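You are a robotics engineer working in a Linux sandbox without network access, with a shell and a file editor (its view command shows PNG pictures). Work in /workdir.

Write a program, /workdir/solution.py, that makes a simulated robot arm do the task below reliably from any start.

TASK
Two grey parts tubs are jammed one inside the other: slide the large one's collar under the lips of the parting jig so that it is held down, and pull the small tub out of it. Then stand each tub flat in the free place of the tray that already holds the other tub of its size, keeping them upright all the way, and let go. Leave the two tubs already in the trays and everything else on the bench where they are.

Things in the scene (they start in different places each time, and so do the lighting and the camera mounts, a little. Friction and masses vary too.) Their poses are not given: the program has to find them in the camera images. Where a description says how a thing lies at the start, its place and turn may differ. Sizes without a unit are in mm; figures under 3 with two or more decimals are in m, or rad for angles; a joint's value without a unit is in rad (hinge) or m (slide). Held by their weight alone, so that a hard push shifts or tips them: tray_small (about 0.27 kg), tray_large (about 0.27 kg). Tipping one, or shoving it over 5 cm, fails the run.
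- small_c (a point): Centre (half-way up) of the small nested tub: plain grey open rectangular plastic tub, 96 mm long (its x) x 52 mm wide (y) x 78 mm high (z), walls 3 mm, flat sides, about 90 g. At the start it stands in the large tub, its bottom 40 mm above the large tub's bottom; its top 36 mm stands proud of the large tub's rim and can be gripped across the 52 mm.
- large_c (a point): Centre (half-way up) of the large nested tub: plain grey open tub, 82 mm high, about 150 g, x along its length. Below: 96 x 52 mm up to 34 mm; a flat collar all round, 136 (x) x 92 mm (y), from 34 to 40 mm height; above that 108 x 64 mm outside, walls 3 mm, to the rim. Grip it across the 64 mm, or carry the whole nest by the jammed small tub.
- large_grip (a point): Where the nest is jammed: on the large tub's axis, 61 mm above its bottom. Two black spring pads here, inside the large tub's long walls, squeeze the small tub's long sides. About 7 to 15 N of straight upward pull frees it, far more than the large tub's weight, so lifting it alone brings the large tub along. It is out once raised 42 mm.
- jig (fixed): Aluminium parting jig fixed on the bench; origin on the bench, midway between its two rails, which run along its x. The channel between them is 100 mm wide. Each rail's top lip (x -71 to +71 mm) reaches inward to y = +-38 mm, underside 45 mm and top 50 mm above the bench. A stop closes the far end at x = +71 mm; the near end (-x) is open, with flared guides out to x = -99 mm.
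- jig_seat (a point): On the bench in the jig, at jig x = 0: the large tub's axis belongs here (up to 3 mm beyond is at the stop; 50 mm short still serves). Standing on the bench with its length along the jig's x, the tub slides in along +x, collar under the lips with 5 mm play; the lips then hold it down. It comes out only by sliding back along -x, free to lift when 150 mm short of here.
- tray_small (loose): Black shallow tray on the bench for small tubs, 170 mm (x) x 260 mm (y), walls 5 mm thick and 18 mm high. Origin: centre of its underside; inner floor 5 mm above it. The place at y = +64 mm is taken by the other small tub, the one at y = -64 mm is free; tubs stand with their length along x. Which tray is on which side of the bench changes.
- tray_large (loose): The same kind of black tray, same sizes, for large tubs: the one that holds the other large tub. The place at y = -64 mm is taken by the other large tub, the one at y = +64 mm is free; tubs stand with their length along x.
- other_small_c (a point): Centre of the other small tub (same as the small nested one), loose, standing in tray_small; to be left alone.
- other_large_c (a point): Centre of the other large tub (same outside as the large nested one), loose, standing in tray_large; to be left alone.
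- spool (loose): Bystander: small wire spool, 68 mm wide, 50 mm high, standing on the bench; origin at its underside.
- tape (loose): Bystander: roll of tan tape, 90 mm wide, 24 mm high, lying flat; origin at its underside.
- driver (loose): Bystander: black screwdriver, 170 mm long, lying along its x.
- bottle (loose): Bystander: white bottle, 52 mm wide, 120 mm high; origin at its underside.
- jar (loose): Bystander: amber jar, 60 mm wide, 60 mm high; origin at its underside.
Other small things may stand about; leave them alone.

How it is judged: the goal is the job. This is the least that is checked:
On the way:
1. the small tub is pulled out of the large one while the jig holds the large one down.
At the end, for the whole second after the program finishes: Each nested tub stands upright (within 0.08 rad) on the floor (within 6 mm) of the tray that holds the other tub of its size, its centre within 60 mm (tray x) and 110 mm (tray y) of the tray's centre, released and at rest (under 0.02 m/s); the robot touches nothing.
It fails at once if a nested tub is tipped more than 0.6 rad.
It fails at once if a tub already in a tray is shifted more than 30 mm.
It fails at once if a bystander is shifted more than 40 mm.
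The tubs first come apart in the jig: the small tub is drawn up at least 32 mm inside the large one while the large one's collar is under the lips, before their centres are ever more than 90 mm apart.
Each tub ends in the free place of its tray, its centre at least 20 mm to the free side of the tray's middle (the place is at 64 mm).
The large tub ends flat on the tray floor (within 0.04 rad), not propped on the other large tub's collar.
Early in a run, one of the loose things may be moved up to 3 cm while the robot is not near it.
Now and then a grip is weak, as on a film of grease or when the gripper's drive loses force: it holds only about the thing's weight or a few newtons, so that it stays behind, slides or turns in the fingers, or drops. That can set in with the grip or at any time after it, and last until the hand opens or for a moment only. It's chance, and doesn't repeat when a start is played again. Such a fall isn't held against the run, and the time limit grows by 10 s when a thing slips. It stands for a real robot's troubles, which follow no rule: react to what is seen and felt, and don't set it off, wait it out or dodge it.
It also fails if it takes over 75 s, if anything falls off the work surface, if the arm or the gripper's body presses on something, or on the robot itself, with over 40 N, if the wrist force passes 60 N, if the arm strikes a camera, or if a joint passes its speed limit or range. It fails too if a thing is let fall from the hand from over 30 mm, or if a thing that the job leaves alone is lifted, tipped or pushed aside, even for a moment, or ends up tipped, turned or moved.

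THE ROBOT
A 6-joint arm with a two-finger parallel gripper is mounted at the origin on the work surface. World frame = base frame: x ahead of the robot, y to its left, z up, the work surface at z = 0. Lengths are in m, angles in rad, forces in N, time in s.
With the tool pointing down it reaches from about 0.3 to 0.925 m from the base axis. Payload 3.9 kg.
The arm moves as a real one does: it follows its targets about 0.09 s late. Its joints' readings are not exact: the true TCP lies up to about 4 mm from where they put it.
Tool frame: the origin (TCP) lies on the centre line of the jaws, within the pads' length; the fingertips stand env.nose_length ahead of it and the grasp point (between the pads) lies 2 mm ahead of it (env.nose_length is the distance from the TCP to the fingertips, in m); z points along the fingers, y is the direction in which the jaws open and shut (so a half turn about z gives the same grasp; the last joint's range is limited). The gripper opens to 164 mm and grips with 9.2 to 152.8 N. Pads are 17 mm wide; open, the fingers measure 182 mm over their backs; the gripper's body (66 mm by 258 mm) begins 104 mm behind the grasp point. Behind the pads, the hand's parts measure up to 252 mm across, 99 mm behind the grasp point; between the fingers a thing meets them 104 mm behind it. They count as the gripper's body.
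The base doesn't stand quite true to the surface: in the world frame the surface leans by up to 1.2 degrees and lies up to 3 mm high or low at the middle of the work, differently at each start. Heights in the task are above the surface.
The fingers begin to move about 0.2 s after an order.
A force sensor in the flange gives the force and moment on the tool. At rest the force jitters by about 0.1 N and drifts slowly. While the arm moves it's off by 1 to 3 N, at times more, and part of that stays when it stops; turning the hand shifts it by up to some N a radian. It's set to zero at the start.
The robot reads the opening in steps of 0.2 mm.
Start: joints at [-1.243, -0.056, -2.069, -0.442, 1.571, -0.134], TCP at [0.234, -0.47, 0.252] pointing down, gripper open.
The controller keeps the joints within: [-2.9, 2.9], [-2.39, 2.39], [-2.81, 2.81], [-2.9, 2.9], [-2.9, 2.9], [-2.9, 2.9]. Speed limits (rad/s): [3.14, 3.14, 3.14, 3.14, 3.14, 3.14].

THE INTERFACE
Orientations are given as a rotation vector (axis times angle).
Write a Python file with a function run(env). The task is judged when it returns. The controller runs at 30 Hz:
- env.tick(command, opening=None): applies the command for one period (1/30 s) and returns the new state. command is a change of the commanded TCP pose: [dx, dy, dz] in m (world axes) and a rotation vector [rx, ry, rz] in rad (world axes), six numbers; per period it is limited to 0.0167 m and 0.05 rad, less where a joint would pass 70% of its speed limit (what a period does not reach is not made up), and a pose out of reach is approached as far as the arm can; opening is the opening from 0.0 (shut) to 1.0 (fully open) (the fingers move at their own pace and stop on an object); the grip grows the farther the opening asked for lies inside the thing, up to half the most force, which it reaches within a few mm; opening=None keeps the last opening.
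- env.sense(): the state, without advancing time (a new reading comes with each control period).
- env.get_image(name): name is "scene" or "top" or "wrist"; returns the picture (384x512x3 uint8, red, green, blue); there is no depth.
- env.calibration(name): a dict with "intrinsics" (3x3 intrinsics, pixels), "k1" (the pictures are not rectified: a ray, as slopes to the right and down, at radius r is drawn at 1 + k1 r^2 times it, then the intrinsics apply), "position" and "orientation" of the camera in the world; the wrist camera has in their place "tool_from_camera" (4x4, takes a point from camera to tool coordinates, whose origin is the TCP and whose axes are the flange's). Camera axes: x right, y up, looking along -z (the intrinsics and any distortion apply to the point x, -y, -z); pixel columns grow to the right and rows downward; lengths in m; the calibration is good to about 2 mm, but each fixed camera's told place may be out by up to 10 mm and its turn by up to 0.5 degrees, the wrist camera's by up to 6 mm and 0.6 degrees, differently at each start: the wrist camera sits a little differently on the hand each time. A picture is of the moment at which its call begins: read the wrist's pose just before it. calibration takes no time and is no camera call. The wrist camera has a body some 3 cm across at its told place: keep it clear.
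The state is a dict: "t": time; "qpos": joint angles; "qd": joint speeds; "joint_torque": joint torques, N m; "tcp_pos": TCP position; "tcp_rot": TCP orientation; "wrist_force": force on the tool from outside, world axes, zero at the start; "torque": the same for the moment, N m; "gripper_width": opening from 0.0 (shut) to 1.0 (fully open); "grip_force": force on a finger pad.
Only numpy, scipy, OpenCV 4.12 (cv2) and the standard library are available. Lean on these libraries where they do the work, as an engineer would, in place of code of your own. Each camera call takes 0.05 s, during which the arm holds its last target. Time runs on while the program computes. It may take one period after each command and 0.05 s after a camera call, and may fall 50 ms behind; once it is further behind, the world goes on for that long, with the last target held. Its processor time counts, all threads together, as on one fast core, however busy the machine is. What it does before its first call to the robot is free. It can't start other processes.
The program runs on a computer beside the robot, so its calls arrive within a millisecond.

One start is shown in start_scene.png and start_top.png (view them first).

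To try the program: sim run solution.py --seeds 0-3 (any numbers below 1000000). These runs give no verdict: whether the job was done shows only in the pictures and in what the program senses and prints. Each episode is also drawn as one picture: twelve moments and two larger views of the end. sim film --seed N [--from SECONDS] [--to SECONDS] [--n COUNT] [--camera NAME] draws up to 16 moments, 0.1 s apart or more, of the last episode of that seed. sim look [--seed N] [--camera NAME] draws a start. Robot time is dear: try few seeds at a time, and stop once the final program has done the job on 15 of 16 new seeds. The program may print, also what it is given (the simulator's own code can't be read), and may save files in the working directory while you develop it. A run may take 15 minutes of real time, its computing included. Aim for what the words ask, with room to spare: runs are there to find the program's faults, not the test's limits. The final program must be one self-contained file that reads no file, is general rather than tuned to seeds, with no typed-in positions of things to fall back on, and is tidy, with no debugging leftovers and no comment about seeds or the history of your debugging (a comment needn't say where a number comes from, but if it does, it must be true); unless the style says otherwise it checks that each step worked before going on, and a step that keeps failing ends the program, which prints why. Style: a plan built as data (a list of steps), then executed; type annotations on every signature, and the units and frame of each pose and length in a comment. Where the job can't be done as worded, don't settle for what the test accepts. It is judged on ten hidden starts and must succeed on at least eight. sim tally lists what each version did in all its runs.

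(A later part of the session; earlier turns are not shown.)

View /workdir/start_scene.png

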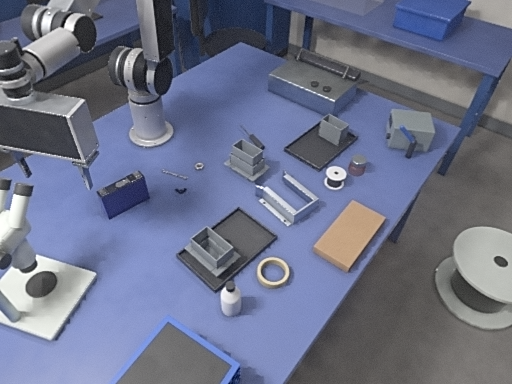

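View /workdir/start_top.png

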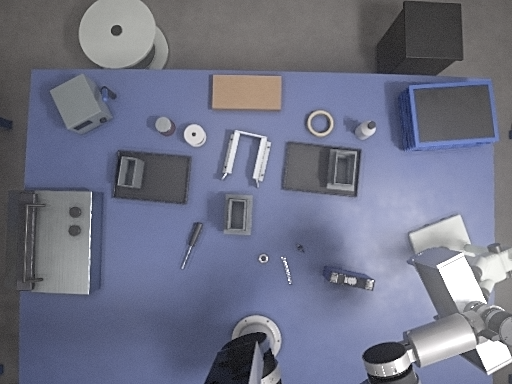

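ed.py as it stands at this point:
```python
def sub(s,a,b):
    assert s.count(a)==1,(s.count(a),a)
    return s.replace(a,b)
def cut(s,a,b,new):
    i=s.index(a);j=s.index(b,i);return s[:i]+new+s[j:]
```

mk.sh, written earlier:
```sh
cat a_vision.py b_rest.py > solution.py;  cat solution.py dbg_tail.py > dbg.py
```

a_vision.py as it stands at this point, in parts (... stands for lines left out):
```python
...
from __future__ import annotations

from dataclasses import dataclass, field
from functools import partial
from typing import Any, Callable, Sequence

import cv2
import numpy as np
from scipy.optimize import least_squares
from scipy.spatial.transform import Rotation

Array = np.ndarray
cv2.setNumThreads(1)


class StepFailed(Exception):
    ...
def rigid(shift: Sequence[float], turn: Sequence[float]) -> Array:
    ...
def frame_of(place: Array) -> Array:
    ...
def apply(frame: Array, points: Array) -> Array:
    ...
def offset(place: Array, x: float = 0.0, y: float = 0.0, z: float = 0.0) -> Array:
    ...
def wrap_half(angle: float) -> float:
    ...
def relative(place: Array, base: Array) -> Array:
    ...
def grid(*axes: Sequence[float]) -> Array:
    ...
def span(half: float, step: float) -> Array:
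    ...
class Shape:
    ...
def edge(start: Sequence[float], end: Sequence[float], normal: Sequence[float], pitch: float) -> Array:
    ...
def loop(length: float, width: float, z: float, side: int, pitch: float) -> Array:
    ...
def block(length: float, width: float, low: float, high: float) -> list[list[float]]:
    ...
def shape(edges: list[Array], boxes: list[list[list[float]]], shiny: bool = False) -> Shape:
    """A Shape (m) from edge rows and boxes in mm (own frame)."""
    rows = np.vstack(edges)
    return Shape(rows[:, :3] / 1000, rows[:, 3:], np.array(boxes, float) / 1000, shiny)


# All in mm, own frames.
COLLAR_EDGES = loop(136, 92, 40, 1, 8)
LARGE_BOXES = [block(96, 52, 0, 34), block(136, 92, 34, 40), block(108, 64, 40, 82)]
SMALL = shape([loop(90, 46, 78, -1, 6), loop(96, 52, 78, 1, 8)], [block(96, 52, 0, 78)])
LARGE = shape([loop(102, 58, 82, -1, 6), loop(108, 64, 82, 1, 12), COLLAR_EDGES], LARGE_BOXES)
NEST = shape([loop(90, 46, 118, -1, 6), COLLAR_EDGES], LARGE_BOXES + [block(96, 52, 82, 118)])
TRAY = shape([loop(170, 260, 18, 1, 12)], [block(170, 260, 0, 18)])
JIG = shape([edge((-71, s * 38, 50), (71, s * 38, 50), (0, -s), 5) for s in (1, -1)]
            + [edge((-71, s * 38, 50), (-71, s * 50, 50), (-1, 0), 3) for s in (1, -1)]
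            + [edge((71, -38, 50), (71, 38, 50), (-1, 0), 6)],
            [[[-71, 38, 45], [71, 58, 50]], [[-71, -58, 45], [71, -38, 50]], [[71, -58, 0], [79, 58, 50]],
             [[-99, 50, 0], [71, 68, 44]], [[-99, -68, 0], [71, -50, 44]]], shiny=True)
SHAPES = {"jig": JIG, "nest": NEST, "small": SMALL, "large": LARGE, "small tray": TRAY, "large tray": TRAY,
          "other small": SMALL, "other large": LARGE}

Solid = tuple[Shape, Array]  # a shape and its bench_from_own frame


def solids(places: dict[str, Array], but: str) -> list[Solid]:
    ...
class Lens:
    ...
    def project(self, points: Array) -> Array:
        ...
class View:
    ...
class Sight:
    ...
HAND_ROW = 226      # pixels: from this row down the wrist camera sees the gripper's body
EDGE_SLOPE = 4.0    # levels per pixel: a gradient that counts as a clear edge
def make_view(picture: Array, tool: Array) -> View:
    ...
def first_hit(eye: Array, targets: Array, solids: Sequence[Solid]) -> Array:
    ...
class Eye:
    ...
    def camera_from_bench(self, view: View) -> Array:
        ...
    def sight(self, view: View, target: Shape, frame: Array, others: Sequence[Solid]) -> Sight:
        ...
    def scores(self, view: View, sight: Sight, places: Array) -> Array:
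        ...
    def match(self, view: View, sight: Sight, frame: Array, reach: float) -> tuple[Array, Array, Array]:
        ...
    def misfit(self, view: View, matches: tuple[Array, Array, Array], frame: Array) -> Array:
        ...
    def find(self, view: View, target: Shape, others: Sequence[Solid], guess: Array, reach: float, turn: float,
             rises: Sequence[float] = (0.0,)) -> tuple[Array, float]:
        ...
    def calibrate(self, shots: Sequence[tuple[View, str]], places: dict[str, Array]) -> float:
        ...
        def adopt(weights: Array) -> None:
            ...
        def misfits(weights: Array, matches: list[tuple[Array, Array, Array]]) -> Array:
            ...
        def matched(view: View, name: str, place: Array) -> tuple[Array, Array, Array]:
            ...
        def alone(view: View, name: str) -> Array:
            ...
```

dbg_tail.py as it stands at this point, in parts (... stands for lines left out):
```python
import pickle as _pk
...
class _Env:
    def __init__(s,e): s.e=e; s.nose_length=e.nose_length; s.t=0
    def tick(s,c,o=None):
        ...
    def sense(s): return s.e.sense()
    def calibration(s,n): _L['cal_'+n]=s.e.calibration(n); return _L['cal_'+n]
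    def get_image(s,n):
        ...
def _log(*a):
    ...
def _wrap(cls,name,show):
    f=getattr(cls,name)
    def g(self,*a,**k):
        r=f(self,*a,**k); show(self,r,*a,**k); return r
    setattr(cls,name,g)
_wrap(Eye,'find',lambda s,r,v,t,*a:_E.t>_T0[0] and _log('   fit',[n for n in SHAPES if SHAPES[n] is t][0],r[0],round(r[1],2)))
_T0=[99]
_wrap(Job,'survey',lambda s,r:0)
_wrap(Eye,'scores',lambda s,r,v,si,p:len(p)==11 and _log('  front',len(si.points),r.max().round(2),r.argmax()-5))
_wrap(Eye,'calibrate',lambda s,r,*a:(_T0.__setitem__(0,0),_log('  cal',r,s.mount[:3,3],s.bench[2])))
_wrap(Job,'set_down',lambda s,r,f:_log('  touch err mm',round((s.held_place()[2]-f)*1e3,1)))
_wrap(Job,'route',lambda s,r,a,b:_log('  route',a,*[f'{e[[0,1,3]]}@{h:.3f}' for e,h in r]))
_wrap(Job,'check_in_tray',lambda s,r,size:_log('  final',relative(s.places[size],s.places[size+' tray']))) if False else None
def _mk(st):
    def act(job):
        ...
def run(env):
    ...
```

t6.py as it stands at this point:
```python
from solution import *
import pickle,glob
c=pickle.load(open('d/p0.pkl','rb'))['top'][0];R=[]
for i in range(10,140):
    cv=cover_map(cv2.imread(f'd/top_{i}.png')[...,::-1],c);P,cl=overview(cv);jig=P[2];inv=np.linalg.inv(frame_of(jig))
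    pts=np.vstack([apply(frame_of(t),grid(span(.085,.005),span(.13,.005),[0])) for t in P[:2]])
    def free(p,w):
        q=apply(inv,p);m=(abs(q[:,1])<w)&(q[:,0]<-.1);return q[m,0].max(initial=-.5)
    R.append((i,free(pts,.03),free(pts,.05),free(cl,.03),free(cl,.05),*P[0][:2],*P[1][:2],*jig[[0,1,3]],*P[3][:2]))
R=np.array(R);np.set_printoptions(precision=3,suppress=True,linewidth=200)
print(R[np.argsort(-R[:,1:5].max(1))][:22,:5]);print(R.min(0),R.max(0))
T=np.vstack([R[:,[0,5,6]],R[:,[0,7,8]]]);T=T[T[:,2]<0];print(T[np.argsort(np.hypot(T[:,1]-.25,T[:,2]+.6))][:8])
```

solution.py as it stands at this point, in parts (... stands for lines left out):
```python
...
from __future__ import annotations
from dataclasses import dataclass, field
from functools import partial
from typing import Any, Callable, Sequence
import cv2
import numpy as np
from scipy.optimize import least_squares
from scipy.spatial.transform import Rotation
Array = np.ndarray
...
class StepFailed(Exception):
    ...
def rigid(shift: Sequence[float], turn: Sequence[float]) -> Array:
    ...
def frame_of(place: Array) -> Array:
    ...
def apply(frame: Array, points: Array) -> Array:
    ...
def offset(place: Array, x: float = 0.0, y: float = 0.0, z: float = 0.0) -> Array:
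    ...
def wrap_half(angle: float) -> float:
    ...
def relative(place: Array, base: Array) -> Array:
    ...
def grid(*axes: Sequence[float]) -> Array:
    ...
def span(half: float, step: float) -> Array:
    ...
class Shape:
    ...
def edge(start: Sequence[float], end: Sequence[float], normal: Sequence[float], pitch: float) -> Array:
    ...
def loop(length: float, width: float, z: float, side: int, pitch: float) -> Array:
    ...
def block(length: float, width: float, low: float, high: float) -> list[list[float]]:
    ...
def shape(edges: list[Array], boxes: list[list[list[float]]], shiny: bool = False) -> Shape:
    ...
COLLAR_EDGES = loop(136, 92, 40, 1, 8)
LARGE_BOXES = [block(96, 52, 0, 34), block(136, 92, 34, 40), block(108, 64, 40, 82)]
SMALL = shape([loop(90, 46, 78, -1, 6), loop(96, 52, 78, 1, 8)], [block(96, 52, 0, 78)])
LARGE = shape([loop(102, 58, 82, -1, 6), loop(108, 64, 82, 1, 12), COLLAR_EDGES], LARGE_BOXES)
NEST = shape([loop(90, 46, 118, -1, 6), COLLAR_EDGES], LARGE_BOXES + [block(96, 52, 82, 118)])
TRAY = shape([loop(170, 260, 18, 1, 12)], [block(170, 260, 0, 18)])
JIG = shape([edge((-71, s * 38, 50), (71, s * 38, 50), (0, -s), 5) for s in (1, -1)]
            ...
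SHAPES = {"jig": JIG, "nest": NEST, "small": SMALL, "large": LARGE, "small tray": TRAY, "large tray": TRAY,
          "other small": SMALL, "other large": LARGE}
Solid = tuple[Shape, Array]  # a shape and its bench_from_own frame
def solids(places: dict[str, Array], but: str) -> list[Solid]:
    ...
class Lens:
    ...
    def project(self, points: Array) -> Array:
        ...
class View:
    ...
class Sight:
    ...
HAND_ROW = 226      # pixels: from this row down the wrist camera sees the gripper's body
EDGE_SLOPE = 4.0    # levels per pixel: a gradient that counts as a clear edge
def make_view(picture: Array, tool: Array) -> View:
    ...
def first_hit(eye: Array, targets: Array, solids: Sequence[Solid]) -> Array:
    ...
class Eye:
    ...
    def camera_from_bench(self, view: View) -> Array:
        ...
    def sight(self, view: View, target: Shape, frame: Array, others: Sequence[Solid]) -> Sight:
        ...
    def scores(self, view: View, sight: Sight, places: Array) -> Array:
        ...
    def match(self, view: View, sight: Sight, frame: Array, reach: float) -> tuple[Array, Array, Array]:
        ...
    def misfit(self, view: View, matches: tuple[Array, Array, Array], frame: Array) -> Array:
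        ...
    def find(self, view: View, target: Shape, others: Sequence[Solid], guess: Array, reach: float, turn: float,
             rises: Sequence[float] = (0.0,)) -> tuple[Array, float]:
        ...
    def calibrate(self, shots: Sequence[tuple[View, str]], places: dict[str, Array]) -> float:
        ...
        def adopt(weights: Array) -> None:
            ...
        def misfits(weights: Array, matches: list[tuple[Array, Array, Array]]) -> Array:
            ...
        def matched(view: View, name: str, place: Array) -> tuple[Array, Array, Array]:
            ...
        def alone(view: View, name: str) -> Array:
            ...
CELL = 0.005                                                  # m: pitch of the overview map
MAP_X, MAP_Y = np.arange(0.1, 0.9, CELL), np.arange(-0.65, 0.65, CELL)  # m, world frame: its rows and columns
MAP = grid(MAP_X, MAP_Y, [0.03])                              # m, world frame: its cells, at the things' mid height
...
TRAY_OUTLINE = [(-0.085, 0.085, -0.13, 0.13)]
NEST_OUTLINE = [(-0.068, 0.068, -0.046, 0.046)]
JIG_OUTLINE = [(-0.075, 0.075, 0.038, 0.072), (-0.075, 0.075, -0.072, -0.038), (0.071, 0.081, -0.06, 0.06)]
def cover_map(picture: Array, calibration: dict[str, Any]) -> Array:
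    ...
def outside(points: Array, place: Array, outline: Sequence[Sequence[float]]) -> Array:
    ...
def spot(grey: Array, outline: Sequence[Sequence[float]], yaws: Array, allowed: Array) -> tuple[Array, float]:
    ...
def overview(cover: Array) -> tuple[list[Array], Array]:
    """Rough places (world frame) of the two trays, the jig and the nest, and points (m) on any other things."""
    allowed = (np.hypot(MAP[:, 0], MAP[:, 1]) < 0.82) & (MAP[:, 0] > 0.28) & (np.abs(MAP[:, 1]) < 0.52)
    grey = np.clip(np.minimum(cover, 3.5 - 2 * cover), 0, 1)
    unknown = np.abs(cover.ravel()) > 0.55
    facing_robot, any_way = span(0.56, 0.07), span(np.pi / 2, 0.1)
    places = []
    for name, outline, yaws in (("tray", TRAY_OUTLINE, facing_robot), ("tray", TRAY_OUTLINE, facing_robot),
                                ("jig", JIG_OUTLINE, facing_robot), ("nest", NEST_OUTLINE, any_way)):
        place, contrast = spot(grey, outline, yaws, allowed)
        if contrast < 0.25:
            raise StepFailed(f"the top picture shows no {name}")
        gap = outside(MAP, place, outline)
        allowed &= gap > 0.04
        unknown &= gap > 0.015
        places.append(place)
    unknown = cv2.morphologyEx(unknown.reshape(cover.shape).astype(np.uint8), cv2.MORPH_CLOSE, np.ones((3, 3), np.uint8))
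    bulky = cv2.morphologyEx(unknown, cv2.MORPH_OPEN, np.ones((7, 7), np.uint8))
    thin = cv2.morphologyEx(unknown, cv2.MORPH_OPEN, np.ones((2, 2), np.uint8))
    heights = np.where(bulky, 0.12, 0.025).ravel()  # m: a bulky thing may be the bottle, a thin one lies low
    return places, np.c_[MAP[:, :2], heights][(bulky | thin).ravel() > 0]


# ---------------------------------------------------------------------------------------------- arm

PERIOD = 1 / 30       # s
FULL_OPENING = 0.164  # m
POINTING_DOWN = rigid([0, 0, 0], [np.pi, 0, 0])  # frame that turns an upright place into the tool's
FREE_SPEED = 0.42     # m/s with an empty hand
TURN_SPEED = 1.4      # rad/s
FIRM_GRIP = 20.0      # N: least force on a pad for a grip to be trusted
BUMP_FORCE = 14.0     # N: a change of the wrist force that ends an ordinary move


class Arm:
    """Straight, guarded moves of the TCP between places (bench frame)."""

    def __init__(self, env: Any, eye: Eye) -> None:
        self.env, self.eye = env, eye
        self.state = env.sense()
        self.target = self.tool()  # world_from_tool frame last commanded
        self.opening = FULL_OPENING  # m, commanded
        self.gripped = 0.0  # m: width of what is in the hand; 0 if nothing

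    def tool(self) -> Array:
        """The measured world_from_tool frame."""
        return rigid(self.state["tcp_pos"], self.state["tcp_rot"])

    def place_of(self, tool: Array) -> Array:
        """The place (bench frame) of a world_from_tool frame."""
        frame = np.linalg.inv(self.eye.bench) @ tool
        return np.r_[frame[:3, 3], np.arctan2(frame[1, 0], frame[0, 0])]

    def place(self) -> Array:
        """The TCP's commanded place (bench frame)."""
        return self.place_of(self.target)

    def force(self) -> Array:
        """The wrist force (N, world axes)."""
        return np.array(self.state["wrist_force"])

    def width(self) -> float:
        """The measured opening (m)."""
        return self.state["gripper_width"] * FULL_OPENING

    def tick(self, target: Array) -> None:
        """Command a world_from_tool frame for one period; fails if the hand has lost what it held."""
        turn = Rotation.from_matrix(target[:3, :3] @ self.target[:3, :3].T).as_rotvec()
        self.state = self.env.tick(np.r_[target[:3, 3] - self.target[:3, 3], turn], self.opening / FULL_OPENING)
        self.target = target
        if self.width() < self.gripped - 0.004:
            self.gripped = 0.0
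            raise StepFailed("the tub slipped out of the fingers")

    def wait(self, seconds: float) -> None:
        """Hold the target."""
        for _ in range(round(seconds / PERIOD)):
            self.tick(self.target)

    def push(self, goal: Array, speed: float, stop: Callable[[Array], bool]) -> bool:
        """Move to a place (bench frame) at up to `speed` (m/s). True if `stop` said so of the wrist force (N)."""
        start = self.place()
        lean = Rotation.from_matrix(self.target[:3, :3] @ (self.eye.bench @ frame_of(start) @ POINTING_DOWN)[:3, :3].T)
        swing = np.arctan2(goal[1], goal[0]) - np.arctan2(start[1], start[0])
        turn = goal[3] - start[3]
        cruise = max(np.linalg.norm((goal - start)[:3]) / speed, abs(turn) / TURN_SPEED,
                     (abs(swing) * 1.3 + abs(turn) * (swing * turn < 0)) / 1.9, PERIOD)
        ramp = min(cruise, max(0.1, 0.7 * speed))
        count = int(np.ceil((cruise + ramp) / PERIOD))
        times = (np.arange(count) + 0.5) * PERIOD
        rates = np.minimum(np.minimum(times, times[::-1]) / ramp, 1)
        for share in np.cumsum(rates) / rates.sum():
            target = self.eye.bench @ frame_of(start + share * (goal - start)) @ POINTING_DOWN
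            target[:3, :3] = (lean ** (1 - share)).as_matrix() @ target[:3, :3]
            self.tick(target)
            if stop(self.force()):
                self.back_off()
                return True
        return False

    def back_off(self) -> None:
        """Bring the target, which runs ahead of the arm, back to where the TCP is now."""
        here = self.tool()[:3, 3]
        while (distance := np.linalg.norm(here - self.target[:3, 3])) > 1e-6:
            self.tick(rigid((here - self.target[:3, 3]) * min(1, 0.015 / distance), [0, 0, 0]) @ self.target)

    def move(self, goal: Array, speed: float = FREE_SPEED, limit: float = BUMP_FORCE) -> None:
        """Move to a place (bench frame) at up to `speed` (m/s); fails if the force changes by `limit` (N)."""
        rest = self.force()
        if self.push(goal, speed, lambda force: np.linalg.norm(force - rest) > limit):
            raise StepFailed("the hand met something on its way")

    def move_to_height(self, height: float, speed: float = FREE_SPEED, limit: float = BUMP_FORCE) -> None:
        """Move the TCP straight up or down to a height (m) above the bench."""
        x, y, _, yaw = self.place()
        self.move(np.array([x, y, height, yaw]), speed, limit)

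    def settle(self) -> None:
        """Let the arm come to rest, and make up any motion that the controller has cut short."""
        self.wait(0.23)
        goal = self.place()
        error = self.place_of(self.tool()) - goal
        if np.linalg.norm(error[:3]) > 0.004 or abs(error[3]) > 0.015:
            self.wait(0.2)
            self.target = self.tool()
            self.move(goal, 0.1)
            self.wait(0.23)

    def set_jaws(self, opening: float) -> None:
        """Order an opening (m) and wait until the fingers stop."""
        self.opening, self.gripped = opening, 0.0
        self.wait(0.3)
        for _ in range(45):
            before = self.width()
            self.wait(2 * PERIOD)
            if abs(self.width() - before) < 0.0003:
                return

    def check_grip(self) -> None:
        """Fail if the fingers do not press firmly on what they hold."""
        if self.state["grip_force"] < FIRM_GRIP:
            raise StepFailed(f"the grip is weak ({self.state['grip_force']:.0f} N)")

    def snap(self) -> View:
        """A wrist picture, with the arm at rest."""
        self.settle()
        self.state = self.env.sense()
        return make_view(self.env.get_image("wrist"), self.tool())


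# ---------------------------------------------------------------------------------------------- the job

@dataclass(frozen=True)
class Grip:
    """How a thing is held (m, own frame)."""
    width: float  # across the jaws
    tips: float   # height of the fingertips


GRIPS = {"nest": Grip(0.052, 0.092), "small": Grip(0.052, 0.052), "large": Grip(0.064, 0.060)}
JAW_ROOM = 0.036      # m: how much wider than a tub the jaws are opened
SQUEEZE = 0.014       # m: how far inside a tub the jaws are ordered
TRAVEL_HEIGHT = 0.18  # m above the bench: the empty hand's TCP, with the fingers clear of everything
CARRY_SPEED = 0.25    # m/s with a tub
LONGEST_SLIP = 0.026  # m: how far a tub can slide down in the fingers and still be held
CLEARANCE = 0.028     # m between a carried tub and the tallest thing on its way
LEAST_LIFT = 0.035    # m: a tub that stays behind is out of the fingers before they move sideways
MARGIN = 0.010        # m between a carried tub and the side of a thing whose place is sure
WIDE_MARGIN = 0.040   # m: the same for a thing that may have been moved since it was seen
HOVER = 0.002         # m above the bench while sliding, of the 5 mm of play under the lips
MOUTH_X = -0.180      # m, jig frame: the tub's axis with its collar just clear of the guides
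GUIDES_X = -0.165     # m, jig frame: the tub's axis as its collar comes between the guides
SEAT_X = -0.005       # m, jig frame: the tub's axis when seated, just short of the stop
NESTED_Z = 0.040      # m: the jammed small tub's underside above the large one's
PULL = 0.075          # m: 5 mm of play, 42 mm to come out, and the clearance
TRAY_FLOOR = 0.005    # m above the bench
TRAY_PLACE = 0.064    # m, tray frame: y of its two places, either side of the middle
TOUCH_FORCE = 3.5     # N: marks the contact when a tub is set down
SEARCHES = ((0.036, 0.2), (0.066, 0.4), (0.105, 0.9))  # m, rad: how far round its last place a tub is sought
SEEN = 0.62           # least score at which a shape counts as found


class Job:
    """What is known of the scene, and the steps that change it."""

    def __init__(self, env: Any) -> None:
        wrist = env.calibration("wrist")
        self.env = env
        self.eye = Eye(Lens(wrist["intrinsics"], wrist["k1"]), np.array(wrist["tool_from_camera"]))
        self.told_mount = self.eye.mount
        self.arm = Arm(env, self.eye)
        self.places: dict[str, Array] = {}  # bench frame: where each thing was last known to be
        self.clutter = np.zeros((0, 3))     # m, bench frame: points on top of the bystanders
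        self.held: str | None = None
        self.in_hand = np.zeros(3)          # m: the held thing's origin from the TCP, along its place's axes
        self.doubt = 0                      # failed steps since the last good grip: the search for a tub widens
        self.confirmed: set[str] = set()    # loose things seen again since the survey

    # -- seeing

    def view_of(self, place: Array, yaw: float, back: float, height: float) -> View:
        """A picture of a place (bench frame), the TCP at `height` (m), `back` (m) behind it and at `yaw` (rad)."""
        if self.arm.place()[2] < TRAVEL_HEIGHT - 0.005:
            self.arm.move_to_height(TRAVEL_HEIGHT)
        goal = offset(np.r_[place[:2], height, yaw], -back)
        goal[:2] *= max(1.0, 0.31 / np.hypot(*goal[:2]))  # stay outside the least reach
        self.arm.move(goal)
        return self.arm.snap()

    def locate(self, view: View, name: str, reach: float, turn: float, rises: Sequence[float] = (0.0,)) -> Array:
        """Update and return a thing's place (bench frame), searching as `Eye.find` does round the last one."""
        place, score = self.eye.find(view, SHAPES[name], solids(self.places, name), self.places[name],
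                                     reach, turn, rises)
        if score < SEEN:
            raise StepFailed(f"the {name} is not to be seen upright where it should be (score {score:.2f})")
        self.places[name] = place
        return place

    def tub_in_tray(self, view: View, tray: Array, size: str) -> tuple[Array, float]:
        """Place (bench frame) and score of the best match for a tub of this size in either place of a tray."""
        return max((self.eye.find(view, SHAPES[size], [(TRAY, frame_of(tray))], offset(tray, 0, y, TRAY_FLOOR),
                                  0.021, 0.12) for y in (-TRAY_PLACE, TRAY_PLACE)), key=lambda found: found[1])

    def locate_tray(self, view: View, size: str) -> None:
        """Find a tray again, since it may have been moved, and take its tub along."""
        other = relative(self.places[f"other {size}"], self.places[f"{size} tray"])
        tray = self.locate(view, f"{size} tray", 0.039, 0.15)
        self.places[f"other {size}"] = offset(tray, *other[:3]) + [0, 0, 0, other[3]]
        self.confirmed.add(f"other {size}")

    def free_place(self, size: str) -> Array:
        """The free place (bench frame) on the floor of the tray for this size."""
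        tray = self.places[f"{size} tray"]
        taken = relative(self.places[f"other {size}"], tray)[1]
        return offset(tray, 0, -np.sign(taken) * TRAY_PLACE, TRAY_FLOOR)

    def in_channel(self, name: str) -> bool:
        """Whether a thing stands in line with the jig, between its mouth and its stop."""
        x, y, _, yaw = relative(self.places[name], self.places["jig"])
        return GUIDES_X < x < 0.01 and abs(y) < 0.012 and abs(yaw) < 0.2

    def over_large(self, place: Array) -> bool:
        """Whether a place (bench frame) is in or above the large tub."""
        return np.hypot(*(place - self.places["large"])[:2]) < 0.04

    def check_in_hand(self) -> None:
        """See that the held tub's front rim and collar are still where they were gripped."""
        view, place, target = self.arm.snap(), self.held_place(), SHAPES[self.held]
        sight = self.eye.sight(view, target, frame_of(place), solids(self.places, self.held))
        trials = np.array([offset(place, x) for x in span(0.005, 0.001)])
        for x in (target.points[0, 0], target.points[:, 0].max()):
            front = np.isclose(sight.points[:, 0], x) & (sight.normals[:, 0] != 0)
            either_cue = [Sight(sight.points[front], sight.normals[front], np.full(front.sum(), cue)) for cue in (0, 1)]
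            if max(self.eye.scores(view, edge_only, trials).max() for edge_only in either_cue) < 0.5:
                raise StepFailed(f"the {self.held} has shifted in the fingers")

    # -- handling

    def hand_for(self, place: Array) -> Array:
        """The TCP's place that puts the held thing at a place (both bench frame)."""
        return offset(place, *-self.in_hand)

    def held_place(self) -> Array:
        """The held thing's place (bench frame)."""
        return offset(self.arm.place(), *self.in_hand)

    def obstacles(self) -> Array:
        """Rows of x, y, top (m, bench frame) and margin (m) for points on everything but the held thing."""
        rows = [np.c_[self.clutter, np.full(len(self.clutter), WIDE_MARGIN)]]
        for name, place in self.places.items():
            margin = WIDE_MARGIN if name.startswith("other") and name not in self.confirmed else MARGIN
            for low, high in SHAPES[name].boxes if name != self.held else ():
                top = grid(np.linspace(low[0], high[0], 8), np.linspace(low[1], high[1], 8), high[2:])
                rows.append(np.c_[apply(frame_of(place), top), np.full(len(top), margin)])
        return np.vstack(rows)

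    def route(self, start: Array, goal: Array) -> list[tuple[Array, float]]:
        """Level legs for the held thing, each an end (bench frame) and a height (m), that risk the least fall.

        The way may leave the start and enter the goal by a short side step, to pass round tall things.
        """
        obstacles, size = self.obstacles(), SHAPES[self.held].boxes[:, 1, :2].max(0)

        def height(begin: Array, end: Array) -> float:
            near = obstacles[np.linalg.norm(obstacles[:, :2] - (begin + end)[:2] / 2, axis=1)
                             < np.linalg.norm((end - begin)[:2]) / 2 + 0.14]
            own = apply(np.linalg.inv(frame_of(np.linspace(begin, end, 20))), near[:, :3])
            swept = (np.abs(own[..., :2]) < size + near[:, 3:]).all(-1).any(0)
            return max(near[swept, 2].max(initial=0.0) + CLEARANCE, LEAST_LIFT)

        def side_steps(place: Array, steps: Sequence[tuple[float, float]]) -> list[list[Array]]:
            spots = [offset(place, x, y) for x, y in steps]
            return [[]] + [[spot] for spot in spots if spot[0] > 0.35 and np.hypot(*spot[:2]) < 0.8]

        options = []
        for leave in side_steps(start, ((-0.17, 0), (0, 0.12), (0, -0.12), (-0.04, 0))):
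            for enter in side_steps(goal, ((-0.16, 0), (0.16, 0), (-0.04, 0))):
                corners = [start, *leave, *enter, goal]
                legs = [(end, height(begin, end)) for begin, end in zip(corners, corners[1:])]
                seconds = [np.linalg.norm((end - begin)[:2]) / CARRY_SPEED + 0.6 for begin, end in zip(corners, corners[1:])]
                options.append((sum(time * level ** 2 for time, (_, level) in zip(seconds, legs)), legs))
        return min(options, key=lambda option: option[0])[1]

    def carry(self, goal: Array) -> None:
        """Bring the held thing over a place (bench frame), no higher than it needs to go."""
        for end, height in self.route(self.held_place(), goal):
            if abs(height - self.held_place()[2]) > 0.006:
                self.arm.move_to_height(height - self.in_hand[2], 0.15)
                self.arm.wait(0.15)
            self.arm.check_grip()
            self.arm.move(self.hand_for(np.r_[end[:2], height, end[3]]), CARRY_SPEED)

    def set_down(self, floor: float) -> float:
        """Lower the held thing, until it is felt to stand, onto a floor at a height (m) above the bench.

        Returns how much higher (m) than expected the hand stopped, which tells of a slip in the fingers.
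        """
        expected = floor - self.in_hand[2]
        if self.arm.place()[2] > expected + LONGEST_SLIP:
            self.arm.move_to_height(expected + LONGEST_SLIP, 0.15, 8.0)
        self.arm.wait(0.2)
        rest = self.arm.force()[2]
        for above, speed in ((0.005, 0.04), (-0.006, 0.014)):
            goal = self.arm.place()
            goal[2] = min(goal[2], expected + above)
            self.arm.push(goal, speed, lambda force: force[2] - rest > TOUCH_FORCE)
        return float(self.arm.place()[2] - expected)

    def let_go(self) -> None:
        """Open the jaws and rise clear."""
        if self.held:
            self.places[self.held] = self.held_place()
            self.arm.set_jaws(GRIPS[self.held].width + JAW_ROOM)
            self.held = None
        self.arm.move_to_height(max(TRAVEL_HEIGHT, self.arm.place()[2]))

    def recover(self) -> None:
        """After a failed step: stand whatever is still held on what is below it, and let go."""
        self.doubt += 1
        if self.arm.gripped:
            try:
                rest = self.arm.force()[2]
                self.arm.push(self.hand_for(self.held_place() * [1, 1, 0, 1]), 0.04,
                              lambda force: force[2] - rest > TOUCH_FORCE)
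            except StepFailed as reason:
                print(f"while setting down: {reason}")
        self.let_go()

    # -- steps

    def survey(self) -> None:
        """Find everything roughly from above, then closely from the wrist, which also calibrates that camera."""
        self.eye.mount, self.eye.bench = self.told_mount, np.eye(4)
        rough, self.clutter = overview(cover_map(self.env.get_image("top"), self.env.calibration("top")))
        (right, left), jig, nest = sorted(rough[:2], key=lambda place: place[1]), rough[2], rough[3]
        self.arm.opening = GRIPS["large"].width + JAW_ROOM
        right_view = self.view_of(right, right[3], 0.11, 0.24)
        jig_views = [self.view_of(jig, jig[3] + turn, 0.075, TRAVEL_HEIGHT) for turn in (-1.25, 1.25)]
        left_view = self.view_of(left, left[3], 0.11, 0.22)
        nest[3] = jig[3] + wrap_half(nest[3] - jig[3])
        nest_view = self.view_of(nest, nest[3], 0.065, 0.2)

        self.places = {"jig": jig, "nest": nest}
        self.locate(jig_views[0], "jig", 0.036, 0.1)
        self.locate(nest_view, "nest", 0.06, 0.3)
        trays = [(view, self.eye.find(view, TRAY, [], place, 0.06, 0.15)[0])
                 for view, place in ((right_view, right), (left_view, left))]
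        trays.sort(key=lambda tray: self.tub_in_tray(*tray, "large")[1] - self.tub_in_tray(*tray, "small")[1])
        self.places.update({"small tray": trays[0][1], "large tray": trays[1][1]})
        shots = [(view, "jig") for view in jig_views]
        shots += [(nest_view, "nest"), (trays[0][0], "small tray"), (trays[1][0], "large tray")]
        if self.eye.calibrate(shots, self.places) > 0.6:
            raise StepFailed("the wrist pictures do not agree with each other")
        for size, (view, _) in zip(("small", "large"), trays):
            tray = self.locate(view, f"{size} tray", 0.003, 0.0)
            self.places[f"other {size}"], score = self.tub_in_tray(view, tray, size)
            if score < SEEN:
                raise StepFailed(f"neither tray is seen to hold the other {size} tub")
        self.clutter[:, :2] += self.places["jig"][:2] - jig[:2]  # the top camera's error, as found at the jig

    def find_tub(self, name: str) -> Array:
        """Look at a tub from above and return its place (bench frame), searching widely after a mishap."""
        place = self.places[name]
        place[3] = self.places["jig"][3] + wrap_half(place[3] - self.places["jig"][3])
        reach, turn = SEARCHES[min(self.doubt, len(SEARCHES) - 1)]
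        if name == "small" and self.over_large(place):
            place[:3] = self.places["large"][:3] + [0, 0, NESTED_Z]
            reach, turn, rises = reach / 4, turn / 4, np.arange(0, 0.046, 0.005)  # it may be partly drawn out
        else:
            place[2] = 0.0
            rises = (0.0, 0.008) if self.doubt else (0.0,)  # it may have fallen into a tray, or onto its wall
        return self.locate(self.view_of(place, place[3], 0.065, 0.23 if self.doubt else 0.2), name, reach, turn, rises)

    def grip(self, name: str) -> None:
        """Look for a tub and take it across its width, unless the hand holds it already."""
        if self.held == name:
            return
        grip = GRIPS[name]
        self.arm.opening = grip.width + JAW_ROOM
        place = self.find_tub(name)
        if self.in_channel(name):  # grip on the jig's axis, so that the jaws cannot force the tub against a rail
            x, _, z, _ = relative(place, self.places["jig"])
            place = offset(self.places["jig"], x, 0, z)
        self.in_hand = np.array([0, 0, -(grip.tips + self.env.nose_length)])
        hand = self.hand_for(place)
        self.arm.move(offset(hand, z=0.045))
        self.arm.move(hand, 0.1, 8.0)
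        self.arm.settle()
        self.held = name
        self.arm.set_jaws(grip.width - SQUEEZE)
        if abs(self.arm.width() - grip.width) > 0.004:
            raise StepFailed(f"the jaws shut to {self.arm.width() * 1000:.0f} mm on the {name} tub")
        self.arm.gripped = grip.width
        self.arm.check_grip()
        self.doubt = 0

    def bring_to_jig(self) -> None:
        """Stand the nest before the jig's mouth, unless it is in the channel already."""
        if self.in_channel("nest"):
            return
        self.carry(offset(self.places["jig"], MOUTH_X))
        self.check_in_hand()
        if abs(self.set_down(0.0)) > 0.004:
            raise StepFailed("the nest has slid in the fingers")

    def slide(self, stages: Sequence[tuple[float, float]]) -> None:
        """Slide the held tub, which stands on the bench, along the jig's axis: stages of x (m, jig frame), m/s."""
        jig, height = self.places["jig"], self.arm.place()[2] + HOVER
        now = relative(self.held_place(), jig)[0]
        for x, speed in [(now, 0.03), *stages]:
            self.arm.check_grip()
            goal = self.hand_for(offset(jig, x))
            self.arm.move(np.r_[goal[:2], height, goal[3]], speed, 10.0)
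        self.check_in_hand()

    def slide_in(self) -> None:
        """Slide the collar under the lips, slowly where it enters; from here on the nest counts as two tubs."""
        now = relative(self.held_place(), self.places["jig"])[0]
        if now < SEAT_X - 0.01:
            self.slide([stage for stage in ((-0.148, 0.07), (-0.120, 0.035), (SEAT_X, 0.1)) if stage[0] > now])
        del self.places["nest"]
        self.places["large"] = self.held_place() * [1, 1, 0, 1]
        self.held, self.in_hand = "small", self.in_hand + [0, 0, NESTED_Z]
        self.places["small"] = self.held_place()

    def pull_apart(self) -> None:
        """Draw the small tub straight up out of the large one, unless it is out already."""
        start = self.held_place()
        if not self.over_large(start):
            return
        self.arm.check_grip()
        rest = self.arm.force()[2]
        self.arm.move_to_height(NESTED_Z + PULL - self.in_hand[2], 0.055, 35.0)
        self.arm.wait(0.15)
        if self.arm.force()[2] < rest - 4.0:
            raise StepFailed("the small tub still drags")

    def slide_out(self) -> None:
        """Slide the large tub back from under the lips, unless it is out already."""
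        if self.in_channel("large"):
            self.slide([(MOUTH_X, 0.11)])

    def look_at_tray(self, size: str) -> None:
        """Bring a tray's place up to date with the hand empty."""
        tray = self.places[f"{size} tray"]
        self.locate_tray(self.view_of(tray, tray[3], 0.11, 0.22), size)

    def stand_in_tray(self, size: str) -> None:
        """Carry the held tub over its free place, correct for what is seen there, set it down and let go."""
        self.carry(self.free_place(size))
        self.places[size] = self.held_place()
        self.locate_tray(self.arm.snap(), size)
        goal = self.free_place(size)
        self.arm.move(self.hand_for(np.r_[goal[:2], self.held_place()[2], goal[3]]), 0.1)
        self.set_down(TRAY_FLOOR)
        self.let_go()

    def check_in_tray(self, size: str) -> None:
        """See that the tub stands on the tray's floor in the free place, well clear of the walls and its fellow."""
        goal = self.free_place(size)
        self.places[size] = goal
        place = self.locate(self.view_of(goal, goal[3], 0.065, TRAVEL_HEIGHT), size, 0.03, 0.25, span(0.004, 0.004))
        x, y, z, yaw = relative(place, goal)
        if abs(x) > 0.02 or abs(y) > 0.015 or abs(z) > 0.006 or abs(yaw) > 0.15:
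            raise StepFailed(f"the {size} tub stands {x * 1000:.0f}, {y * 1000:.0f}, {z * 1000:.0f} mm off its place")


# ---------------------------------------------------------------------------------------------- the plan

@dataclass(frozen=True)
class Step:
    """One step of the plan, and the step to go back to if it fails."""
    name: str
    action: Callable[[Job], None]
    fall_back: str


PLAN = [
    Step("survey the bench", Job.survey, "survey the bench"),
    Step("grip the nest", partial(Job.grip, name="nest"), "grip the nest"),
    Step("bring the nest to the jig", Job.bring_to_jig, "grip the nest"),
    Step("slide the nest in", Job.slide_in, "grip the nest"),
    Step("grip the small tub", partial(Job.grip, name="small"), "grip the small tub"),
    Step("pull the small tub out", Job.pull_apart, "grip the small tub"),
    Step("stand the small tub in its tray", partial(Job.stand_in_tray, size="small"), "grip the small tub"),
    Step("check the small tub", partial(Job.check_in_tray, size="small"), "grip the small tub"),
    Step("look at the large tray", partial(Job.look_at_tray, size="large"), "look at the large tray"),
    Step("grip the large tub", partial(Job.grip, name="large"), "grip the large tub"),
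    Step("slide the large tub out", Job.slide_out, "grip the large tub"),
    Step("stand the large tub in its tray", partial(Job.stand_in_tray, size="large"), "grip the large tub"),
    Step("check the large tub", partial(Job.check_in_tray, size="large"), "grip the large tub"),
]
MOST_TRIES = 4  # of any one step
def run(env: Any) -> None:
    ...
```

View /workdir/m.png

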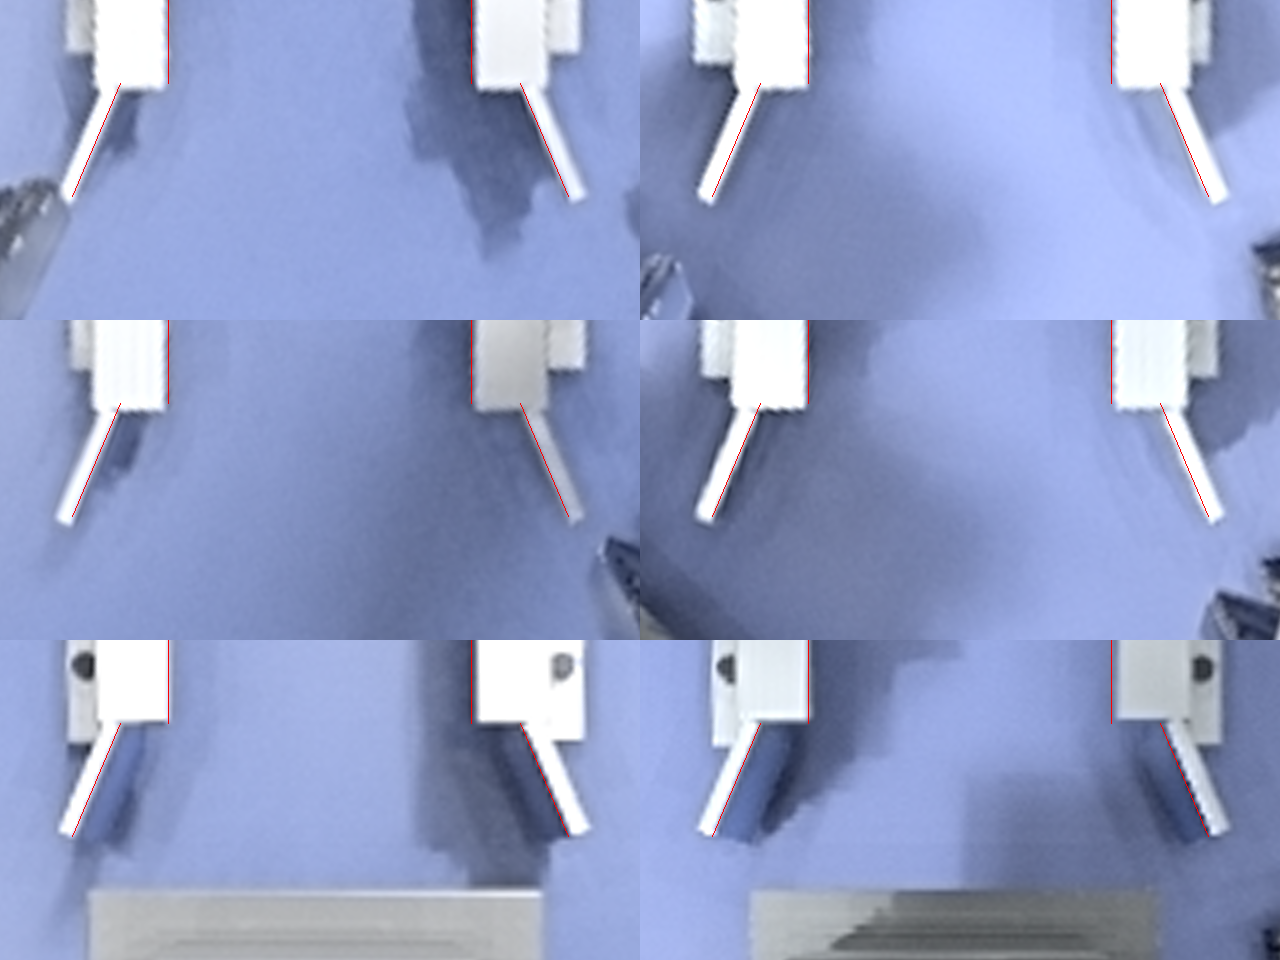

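```bash
cd /workdir; python3 - <<'E'
from ed import *
s=open('a_vision.py').read()
s=sub(s,"from scipy.optimize","from scipy.ndimage import minimum_filter\nfrom scipy.optimize")
open('a_vision.py','w').write(s)
s=open('b_rest.py').read()
s=sub(s,'''# ---------------------------------------------------------------------------------------------- arm
''','''# ---------------------------------------------------------------------------------------------- lane

MOUTH_X = -0.180  # m, jig frame: the tub's axis with its collar just clear of the guides
SEAT_X = -0.005   # m, jig frame: the tub's axis when seated, just short of the stop
COLLAR_Z = 0.034  # m: anything lower passes under the collar


def line(start: Sequence[float], end: Sequence[float], pitch: float) -> Array:
    """Points at most `pitch` (m) apart along a line, its ends included (m, any one frame)."""
    return np.linspace(start, end, 2 + int(np.linalg.norm(np.subtract(end, start)) / pitch))


def both_sides(points: Array) -> Array:
    """Points (m, jig frame) and their mirror images on the other rail."""
    return np.vstack([points, points * [1, -1, 1]])


# m, jig frame: the inner faces of the guides and rails, and the near corners of the lips.
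RAILS = both_sides(np.vstack([line((-0.099, 0.062, 0), (-0.071, 0.05, 0), 0.002),
                              line((-0.071, 0.05, 0), (0.01, 0.05, 0), 0.004)]))
LIPS = both_sides(line((-0.071, 0.038, 0), (-0.071, 0.05, 0), 0.004))


def gaps(places: Array, points: Array, length: float, width: float) -> Array:
    """For a centred rectangle (m) at each place, its distance (m) from the nearest point; all in one frame."""
    own = apply(np.linalg.inv(frame_of(places)).astype(np.float32), points.astype(np.float32))
    return np.maximum(np.abs(own[..., 0]) - length / 2, np.abs(own[..., 1]) - width / 2).min(-1, initial=1.0)


def plan_lane(points: Array) -> Array:
    """Places (jig frame) of the large tub, from where it can be lowered or lifted to the seat, about 2.5 mm apart.

    `points` (m, jig frame) are the tops of the things about. The lane is straight where there is room;
    otherwise it starts nearer the lips, or askew, so that the tub touches nothing.
    """
    points = points[(np.abs(points[:, 0] + 0.16) < 0.11) & (np.abs(points[:, 1]) < 0.11)]
    axes = np.arange(MOUTH_X, -0.08, 0.0025), span(0.012, 0.002), span(0.5, 0.025)
    x, y, yaw = grid(*axes).T  # the tub is swung about the middle of its collar's front edge, which lies at y
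    places = np.c_[x + 0.068 * (1 - np.cos(yaw)), y - 0.068 * np.sin(yaw), 0 * x, yaw]
    tall = points[points[:, 2] > COLLAR_Z]
    to_jig = gaps(places, RAILS, 0.136, 0.092)
    to_things = np.minimum(gaps(places, points, 0.096, 0.052), gaps(places, tall, 0.136, 0.092))
    to_lips = gaps(places, LIPS, 0.136, 0.092)

    def crowding(gap: Array, least: float, ample: float) -> Array:
        return np.where(gap < least, np.inf, (np.maximum(1 - gap / ample, 0)) ** 2).reshape([len(a) for a in axes])

    cost = crowding(to_jig, 0.0015, 0.004) + crowding(to_things, 0.001, 0.008)
    cost += (20 * np.abs(y) + np.abs(yaw)).reshape(cost.shape) * 0.2
    cost[-1][(grid(*axes[1:]) != 0).any(1).reshape(cost[-1].shape)] = np.inf  # it ends on the jig's axis
    for station in range(len(cost) - 2, -1, -1):
        cost[station] += minimum_filter(cost[station + 1], (3, 5), mode="nearest")
    total = cost + 5 * crowding(to_lips, 0.003, 0.04)
    if np.isinf(total.min()):
        raise StepFailed("something lies in front of the jig, and the tub cannot pass without shoving it")
    first, row, column = np.unravel_index(total.argmin(), total.shape)
    lane = []
    for station in range(first, len(cost)):
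        if lane:
            rows, columns = slice(max(row - 1, 0), row + 2), slice(max(column - 2, 0), column + 3)
            window = cost[station, rows, columns]
            row, column = np.add(np.unravel_index(window.argmin(), window.shape), (rows.start, columns.start))
        lane.append(places.reshape(*cost.shape, 4)[station, row, column])
    return np.vstack([lane, line(lane[-1], (SEAT_X, 0, 0, 0), 0.0025)[1:]])


# ---------------------------------------------------------------------------------------------- arm
''')
s=cut(s,"MOUTH_X = -0.180      #","NESTED_Z =","")
s=sub(s,"JAW_ROOM =","SIDE_LIMIT = 0.34     # m, bench frame: |y| that the hand passes only where it must, as tall equipment stands beyond\nJAW_ROOM =")
s=sub(s,"        self.held: str | None = None\n","        self.lane = np.zeros((0, 4))        # jig frame: the places of a tub on its way into the jig\n        self.held: str | None = None\n")
s=sub(s,"        goal[:2] *= max(1.0","        goal[1] = np.clip(goal[1], -SIDE_LIMIT, SIDE_LIMIT)\n        goal[:2] *= max(1.0")
s=cut(s,"    def in_channel","    def over_large",'''    def from_jig(self, place: Array) -> Array:
        """A place in the jig frame as a place in the bench frame."""
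        return offset(self.places["jig"], *place[:3]) + [0, 0, 0, place[3]]

    def station(self, place: Array) -> int | None:
        """Index of the point of the lane at which a place (bench frame) lies, or None if it is off the lane."""
        here = relative(place, self.places["jig"])
        index = int(np.abs(self.lane[:, 0] - here[0]).argmin())
        x, y, _, yaw = np.abs(self.lane[index] - here)
        return index if x < 0.012 and y < 0.012 and yaw < 0.2 else None

''')
s=cut(s,"    def obstacles","    def route",'''    def obstacles(self, *ignored: str) -> Array:
        """Rows of x, y, top (m, bench frame) and margin (m): points on the things about, save the ignored ones."""
        rows = [np.c_[self.clutter, np.full(len(self.clutter), WIDE_MARGIN)]]
        for name in self.places.keys() - set(ignored):
            margin = WIDE_MARGIN if name.startswith("other") and name not in self.confirmed else MARGIN
            for (x0, y0, _), (x1, y1, z) in SHAPES[name].boxes:
                corners = [(x0, y0, z), (x1, y0, z), (x1, y1, z), (x0, y1, z)]
                rim = np.vstack([line(corners[i - 1], corners[i], 0.008) for i in range(4)])
                rows.append(np.c_[apply(frame_of(self.places[name]), rim), np.full(len(rim), margin)])
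        return np.vstack(rows)

''')
s=sub(s,"self.obstacles(), SHAPES","self.obstacles(self.held), SHAPES")
s=sub(s,"if spot[0] > 0.35 and np.hypot(*spot[:2]) < 0.8]","if 0.35 < spot[0] < 0.72 and abs(spot[1]) < max(SIDE_LIMIT, spot[0] - 0.05)]")
s=cut(s,"    def recover","    # -- steps",'''    def recover(self) -> None:
        """After a failed step: stand whatever is still held on what is below it, and let go."""
        self.doubt += 1
        try:
            self.arm.wait(0.15)
            if self.arm.gripped:
                place, rest = self.held_place(), self.arm.force()
                floor = NESTED_Z if self.held == "small" and self.over_large(place) else 0.0
                place[2] = min(place[2], floor + TRAY_FLOOR)
                self.arm.push(self.hand_for(place), 0.04, lambda force: np.linalg.norm(force - rest) > 5.0)
        except StepFailed as reason:
            print(f"while setting down: {reason}")
        self.let_go()

''')
s=sub(s,'''        right_view = ''','''        if self.arm.place()[1] < -SIDE_LIMIT:  # draw back from the side of the bench before turning the hand
            self.arm.move(offset(self.arm.place(), -0.08, 0.15))
        right_view = ''')
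s=sub(s,'''        self.clutter[:, :2] += self.places["jig"][:2] - jig[:2]  # the top camera's error, as found at the jig
''','''        seen_from_above = np.array([jig, nest, right, left])
        seen_close = np.array([self.places["jig"], self.places["nest"],
                               *sorted((self.places["small tray"], self.places["large tray"]), key=lambda p: p[1])])
        self.clutter[:, :2] += np.median(seen_close - seen_from_above, axis=0)[:2]  # the top camera's error

    def find_lane(self) -> None:
        """Plan the way between the bench and the jig's seat, for the things now about."""
        points = self.obstacles("jig", "nest", "large")[:, :3]
        self.lane = plan_lane(apply(np.linalg.inv(frame_of(self.places["jig"])), points))
''')
s=cut(s,"        if self.in_channel(name):","        self.in_hand = np.array([0, 0, -(",'''        if (index := self.station(place)) is not None:  # grip on the lane, lest the jaws force the tub against a rail
            x, _, z, _ = relative(place, self.places["jig"])
            place = self.from_jig(np.array([x, self.lane[index, 1], z, self.lane[index, 3]]))
''')
s=cut(s,"    def bring_to_jig","        del self.places",'''    def bring_to_jig(self) -> None:
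        """Stand the nest at the start of the lane, unless it is on the lane already."""
        if self.station(self.held_place()) is not None:
            return
        self.carry(self.from_jig(self.lane[0]))
        self.check_in_hand()
        if abs(self.set_down(0.0)) > 0.004:
            raise StepFailed("the nest did not touch down at the bench's height")

    def slide(self, way: Array, speed: float) -> None:
        """Slide the held tub at `speed` (m/s) through places of the lane (jig frame), keeping its height."""
        height = self.arm.place()[2]
        askew = np.convolve(np.abs(way[:, [1, 3]]).sum(1), [1, 1, 1])[1:-1] > 0
        for index, place in enumerate(way):
            if (askew[index] and index % 2) or index == len(way) - 1:
                self.arm.check_grip()
                goal = self.hand_for(self.from_jig(place))
                self.arm.move(np.r_[goal[:2], height, goal[3]], speed, 10.0)

    def hover(self) -> None:
        """Take the held tub's weight off the bench."""
        self.arm.move_to_height(self.arm.place()[2] + HOVER, 0.03, 25.0)
        self.arm.wait(0.1)

    def slide_in(self) -> None:
        """Slide the collar under the lips, slowly where it enters; from here on the nest counts as two tubs."""
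        way = self.lane[self.station(self.held_place()):]
        if way[0, 0] < SEAT_X - 0.01:
            self.hover()
            for stretch, speed in zip(np.split(way, np.searchsorted(way[:, 0], (-0.146, -0.12))), (0.07, 0.035, 0.09)):
                if len(stretch):
                    self.slide(stretch, speed)
            self.check_in_hand()
''')
s=cut(s,'''        if self.in_channel("large")''',"    def look_at_tray",'''        if index := self.station(self.held_place()):
            self.hover()
            self.slide(self.lane[index::-1], 0.1)
            self.check_in_hand()

''')
s=sub(s,'''    Step("grip the nest", partial''','''    Step("find a way into the jig", Job.find_lane, "survey the bench"),
    Step("grip the nest", partial''')
s=sub(s,'''    Step("grip the large tub", partial''','''    Step("find a way out of the jig", Job.find_lane, "look at the large tray"),
    Step("grip the large tub", partial''')
open('b_rest.py','w').write(s)
s=open('dbg_tail.py').read()
s=sub(s,"def _mk(","_wrap(Job,'find_lane',lambda s,r:0)\n_pl=plan_lane\ndef plan_lane(p):\n    r=_pl(p);_log('  lane',r[0],abs(r).max(0));return r\ndef _mk(")
s=sub(s,"len(p)==11 and _log('  front',len(si.points),r.max().round(2),r.argmax()-5)","len(p)==11 and r.max()>.4 and _log('  front',len(si.points),r.max().round(2),r.argmax()-5)")
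open('dbg_tail.py','w').write(s)
E
sh mk.sh; cat > t9.py <<'E'
from solution import *
import pickle,time
np.set_printoptions(precision=3,suppress=True,linewidth=200)
c=pickle.load(open('d/p0.pkl','rb'))['top'][0];O=[];T=[]
cam=np.linalg.inv(rigid(c['position'],c['orientation']));ln=Lens(c['intrinsics'],c['k1'])
for i in range(10,140):
    im=cv2.imread(f'd/top_{i}.png');P,cl=overview(cover_map(im[...,::-1],c))
    J=Job.__new__(Job);J.clutter=cl;J.confirmed=set();J.places={'jig':P[2],'small tray':P[0],'large tray':P[1]}
    t=time.process_time()
    try: J.find_lane()
    except StepFailed: print(i,'blocked');continue
    T.append(time.process_time()-t)
    if abs(J.lane[0]-[-.18,0,0,0]).max()>1e-6:
        print(i,J.lane[0],abs(J.lane).max(0))
        im=cv2.resize(im,None,fx=4,fy=4,interpolation=cv2.INTER_CUBIC)
        for p in J.lane[[0,8,16]]:
            for (a,b),col in(((.048,.026),(0,255,0)),((.068,.046),(0,0,255))):
                q=ln.project(apply(cam@frame_of(J.from_jig(p)),np.array([[-a,-b,.03],[-a,b,.03],[a,b,.03],[a,-b,.03]])))*4+1.5
                cv2.polylines(im,[q.astype('i4')],True,col)
        u,v=q.mean(0).astype(int);im=im[v-160:v+160,u-150:u+150].copy();cv2.putText(im,str(i),(5,20),0,.7,(0,0,255),2);O.append(im)
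print(np.mean(T),max(T))
while len(O)%5:O.append(O[0]*0)
cv2.imwrite('m.png',np.vstack([np.hstack(O[i:i+5]) for i in range(0,len(O),5)]))
E
OMP_NUM_THREADS=1 python3 t9.py
```

View /workdir/m.png

```text
21 [-0.174 -0.04  -0.     0.425] [0.174 0.041 0.    0.5  ]
23 [-0.18  -0.005 -0.     0.05 ] [0.18  0.005 0.    0.075]
30 [-0.18  -0.003 -0.     0.05 ] [0.18  0.003 0.    0.05 ]
61 blocked
73 [-0.175 -0.012 -0.     0.   ] [0.175 0.016 0.    0.225]
77 [-0.177  0.002 -0.     0.   ] [0.177 0.002 0.    0.025]
83 [-0.179  0.024 -0.    -0.175] [0.179 0.024 0.    0.25 ]
95 [-0.176 -0.035 -0.     0.35 ] [0.176 0.035 0.    0.425]
96 blocked
101 blocked
103 [-0.18   0.002 -0.    -0.025] [0.18  0.002 0.    0.025]
106 [-0.18  -0.005 -0.     0.05 ] [0.18  0.005 0.    0.05 ]
116 blocked
130 [-0.174  0.022 -0.    -0.15 ] [0.174 0.024 0.    0.275]
137 blocked
0.06596549671200026 0.09265895000000057
```

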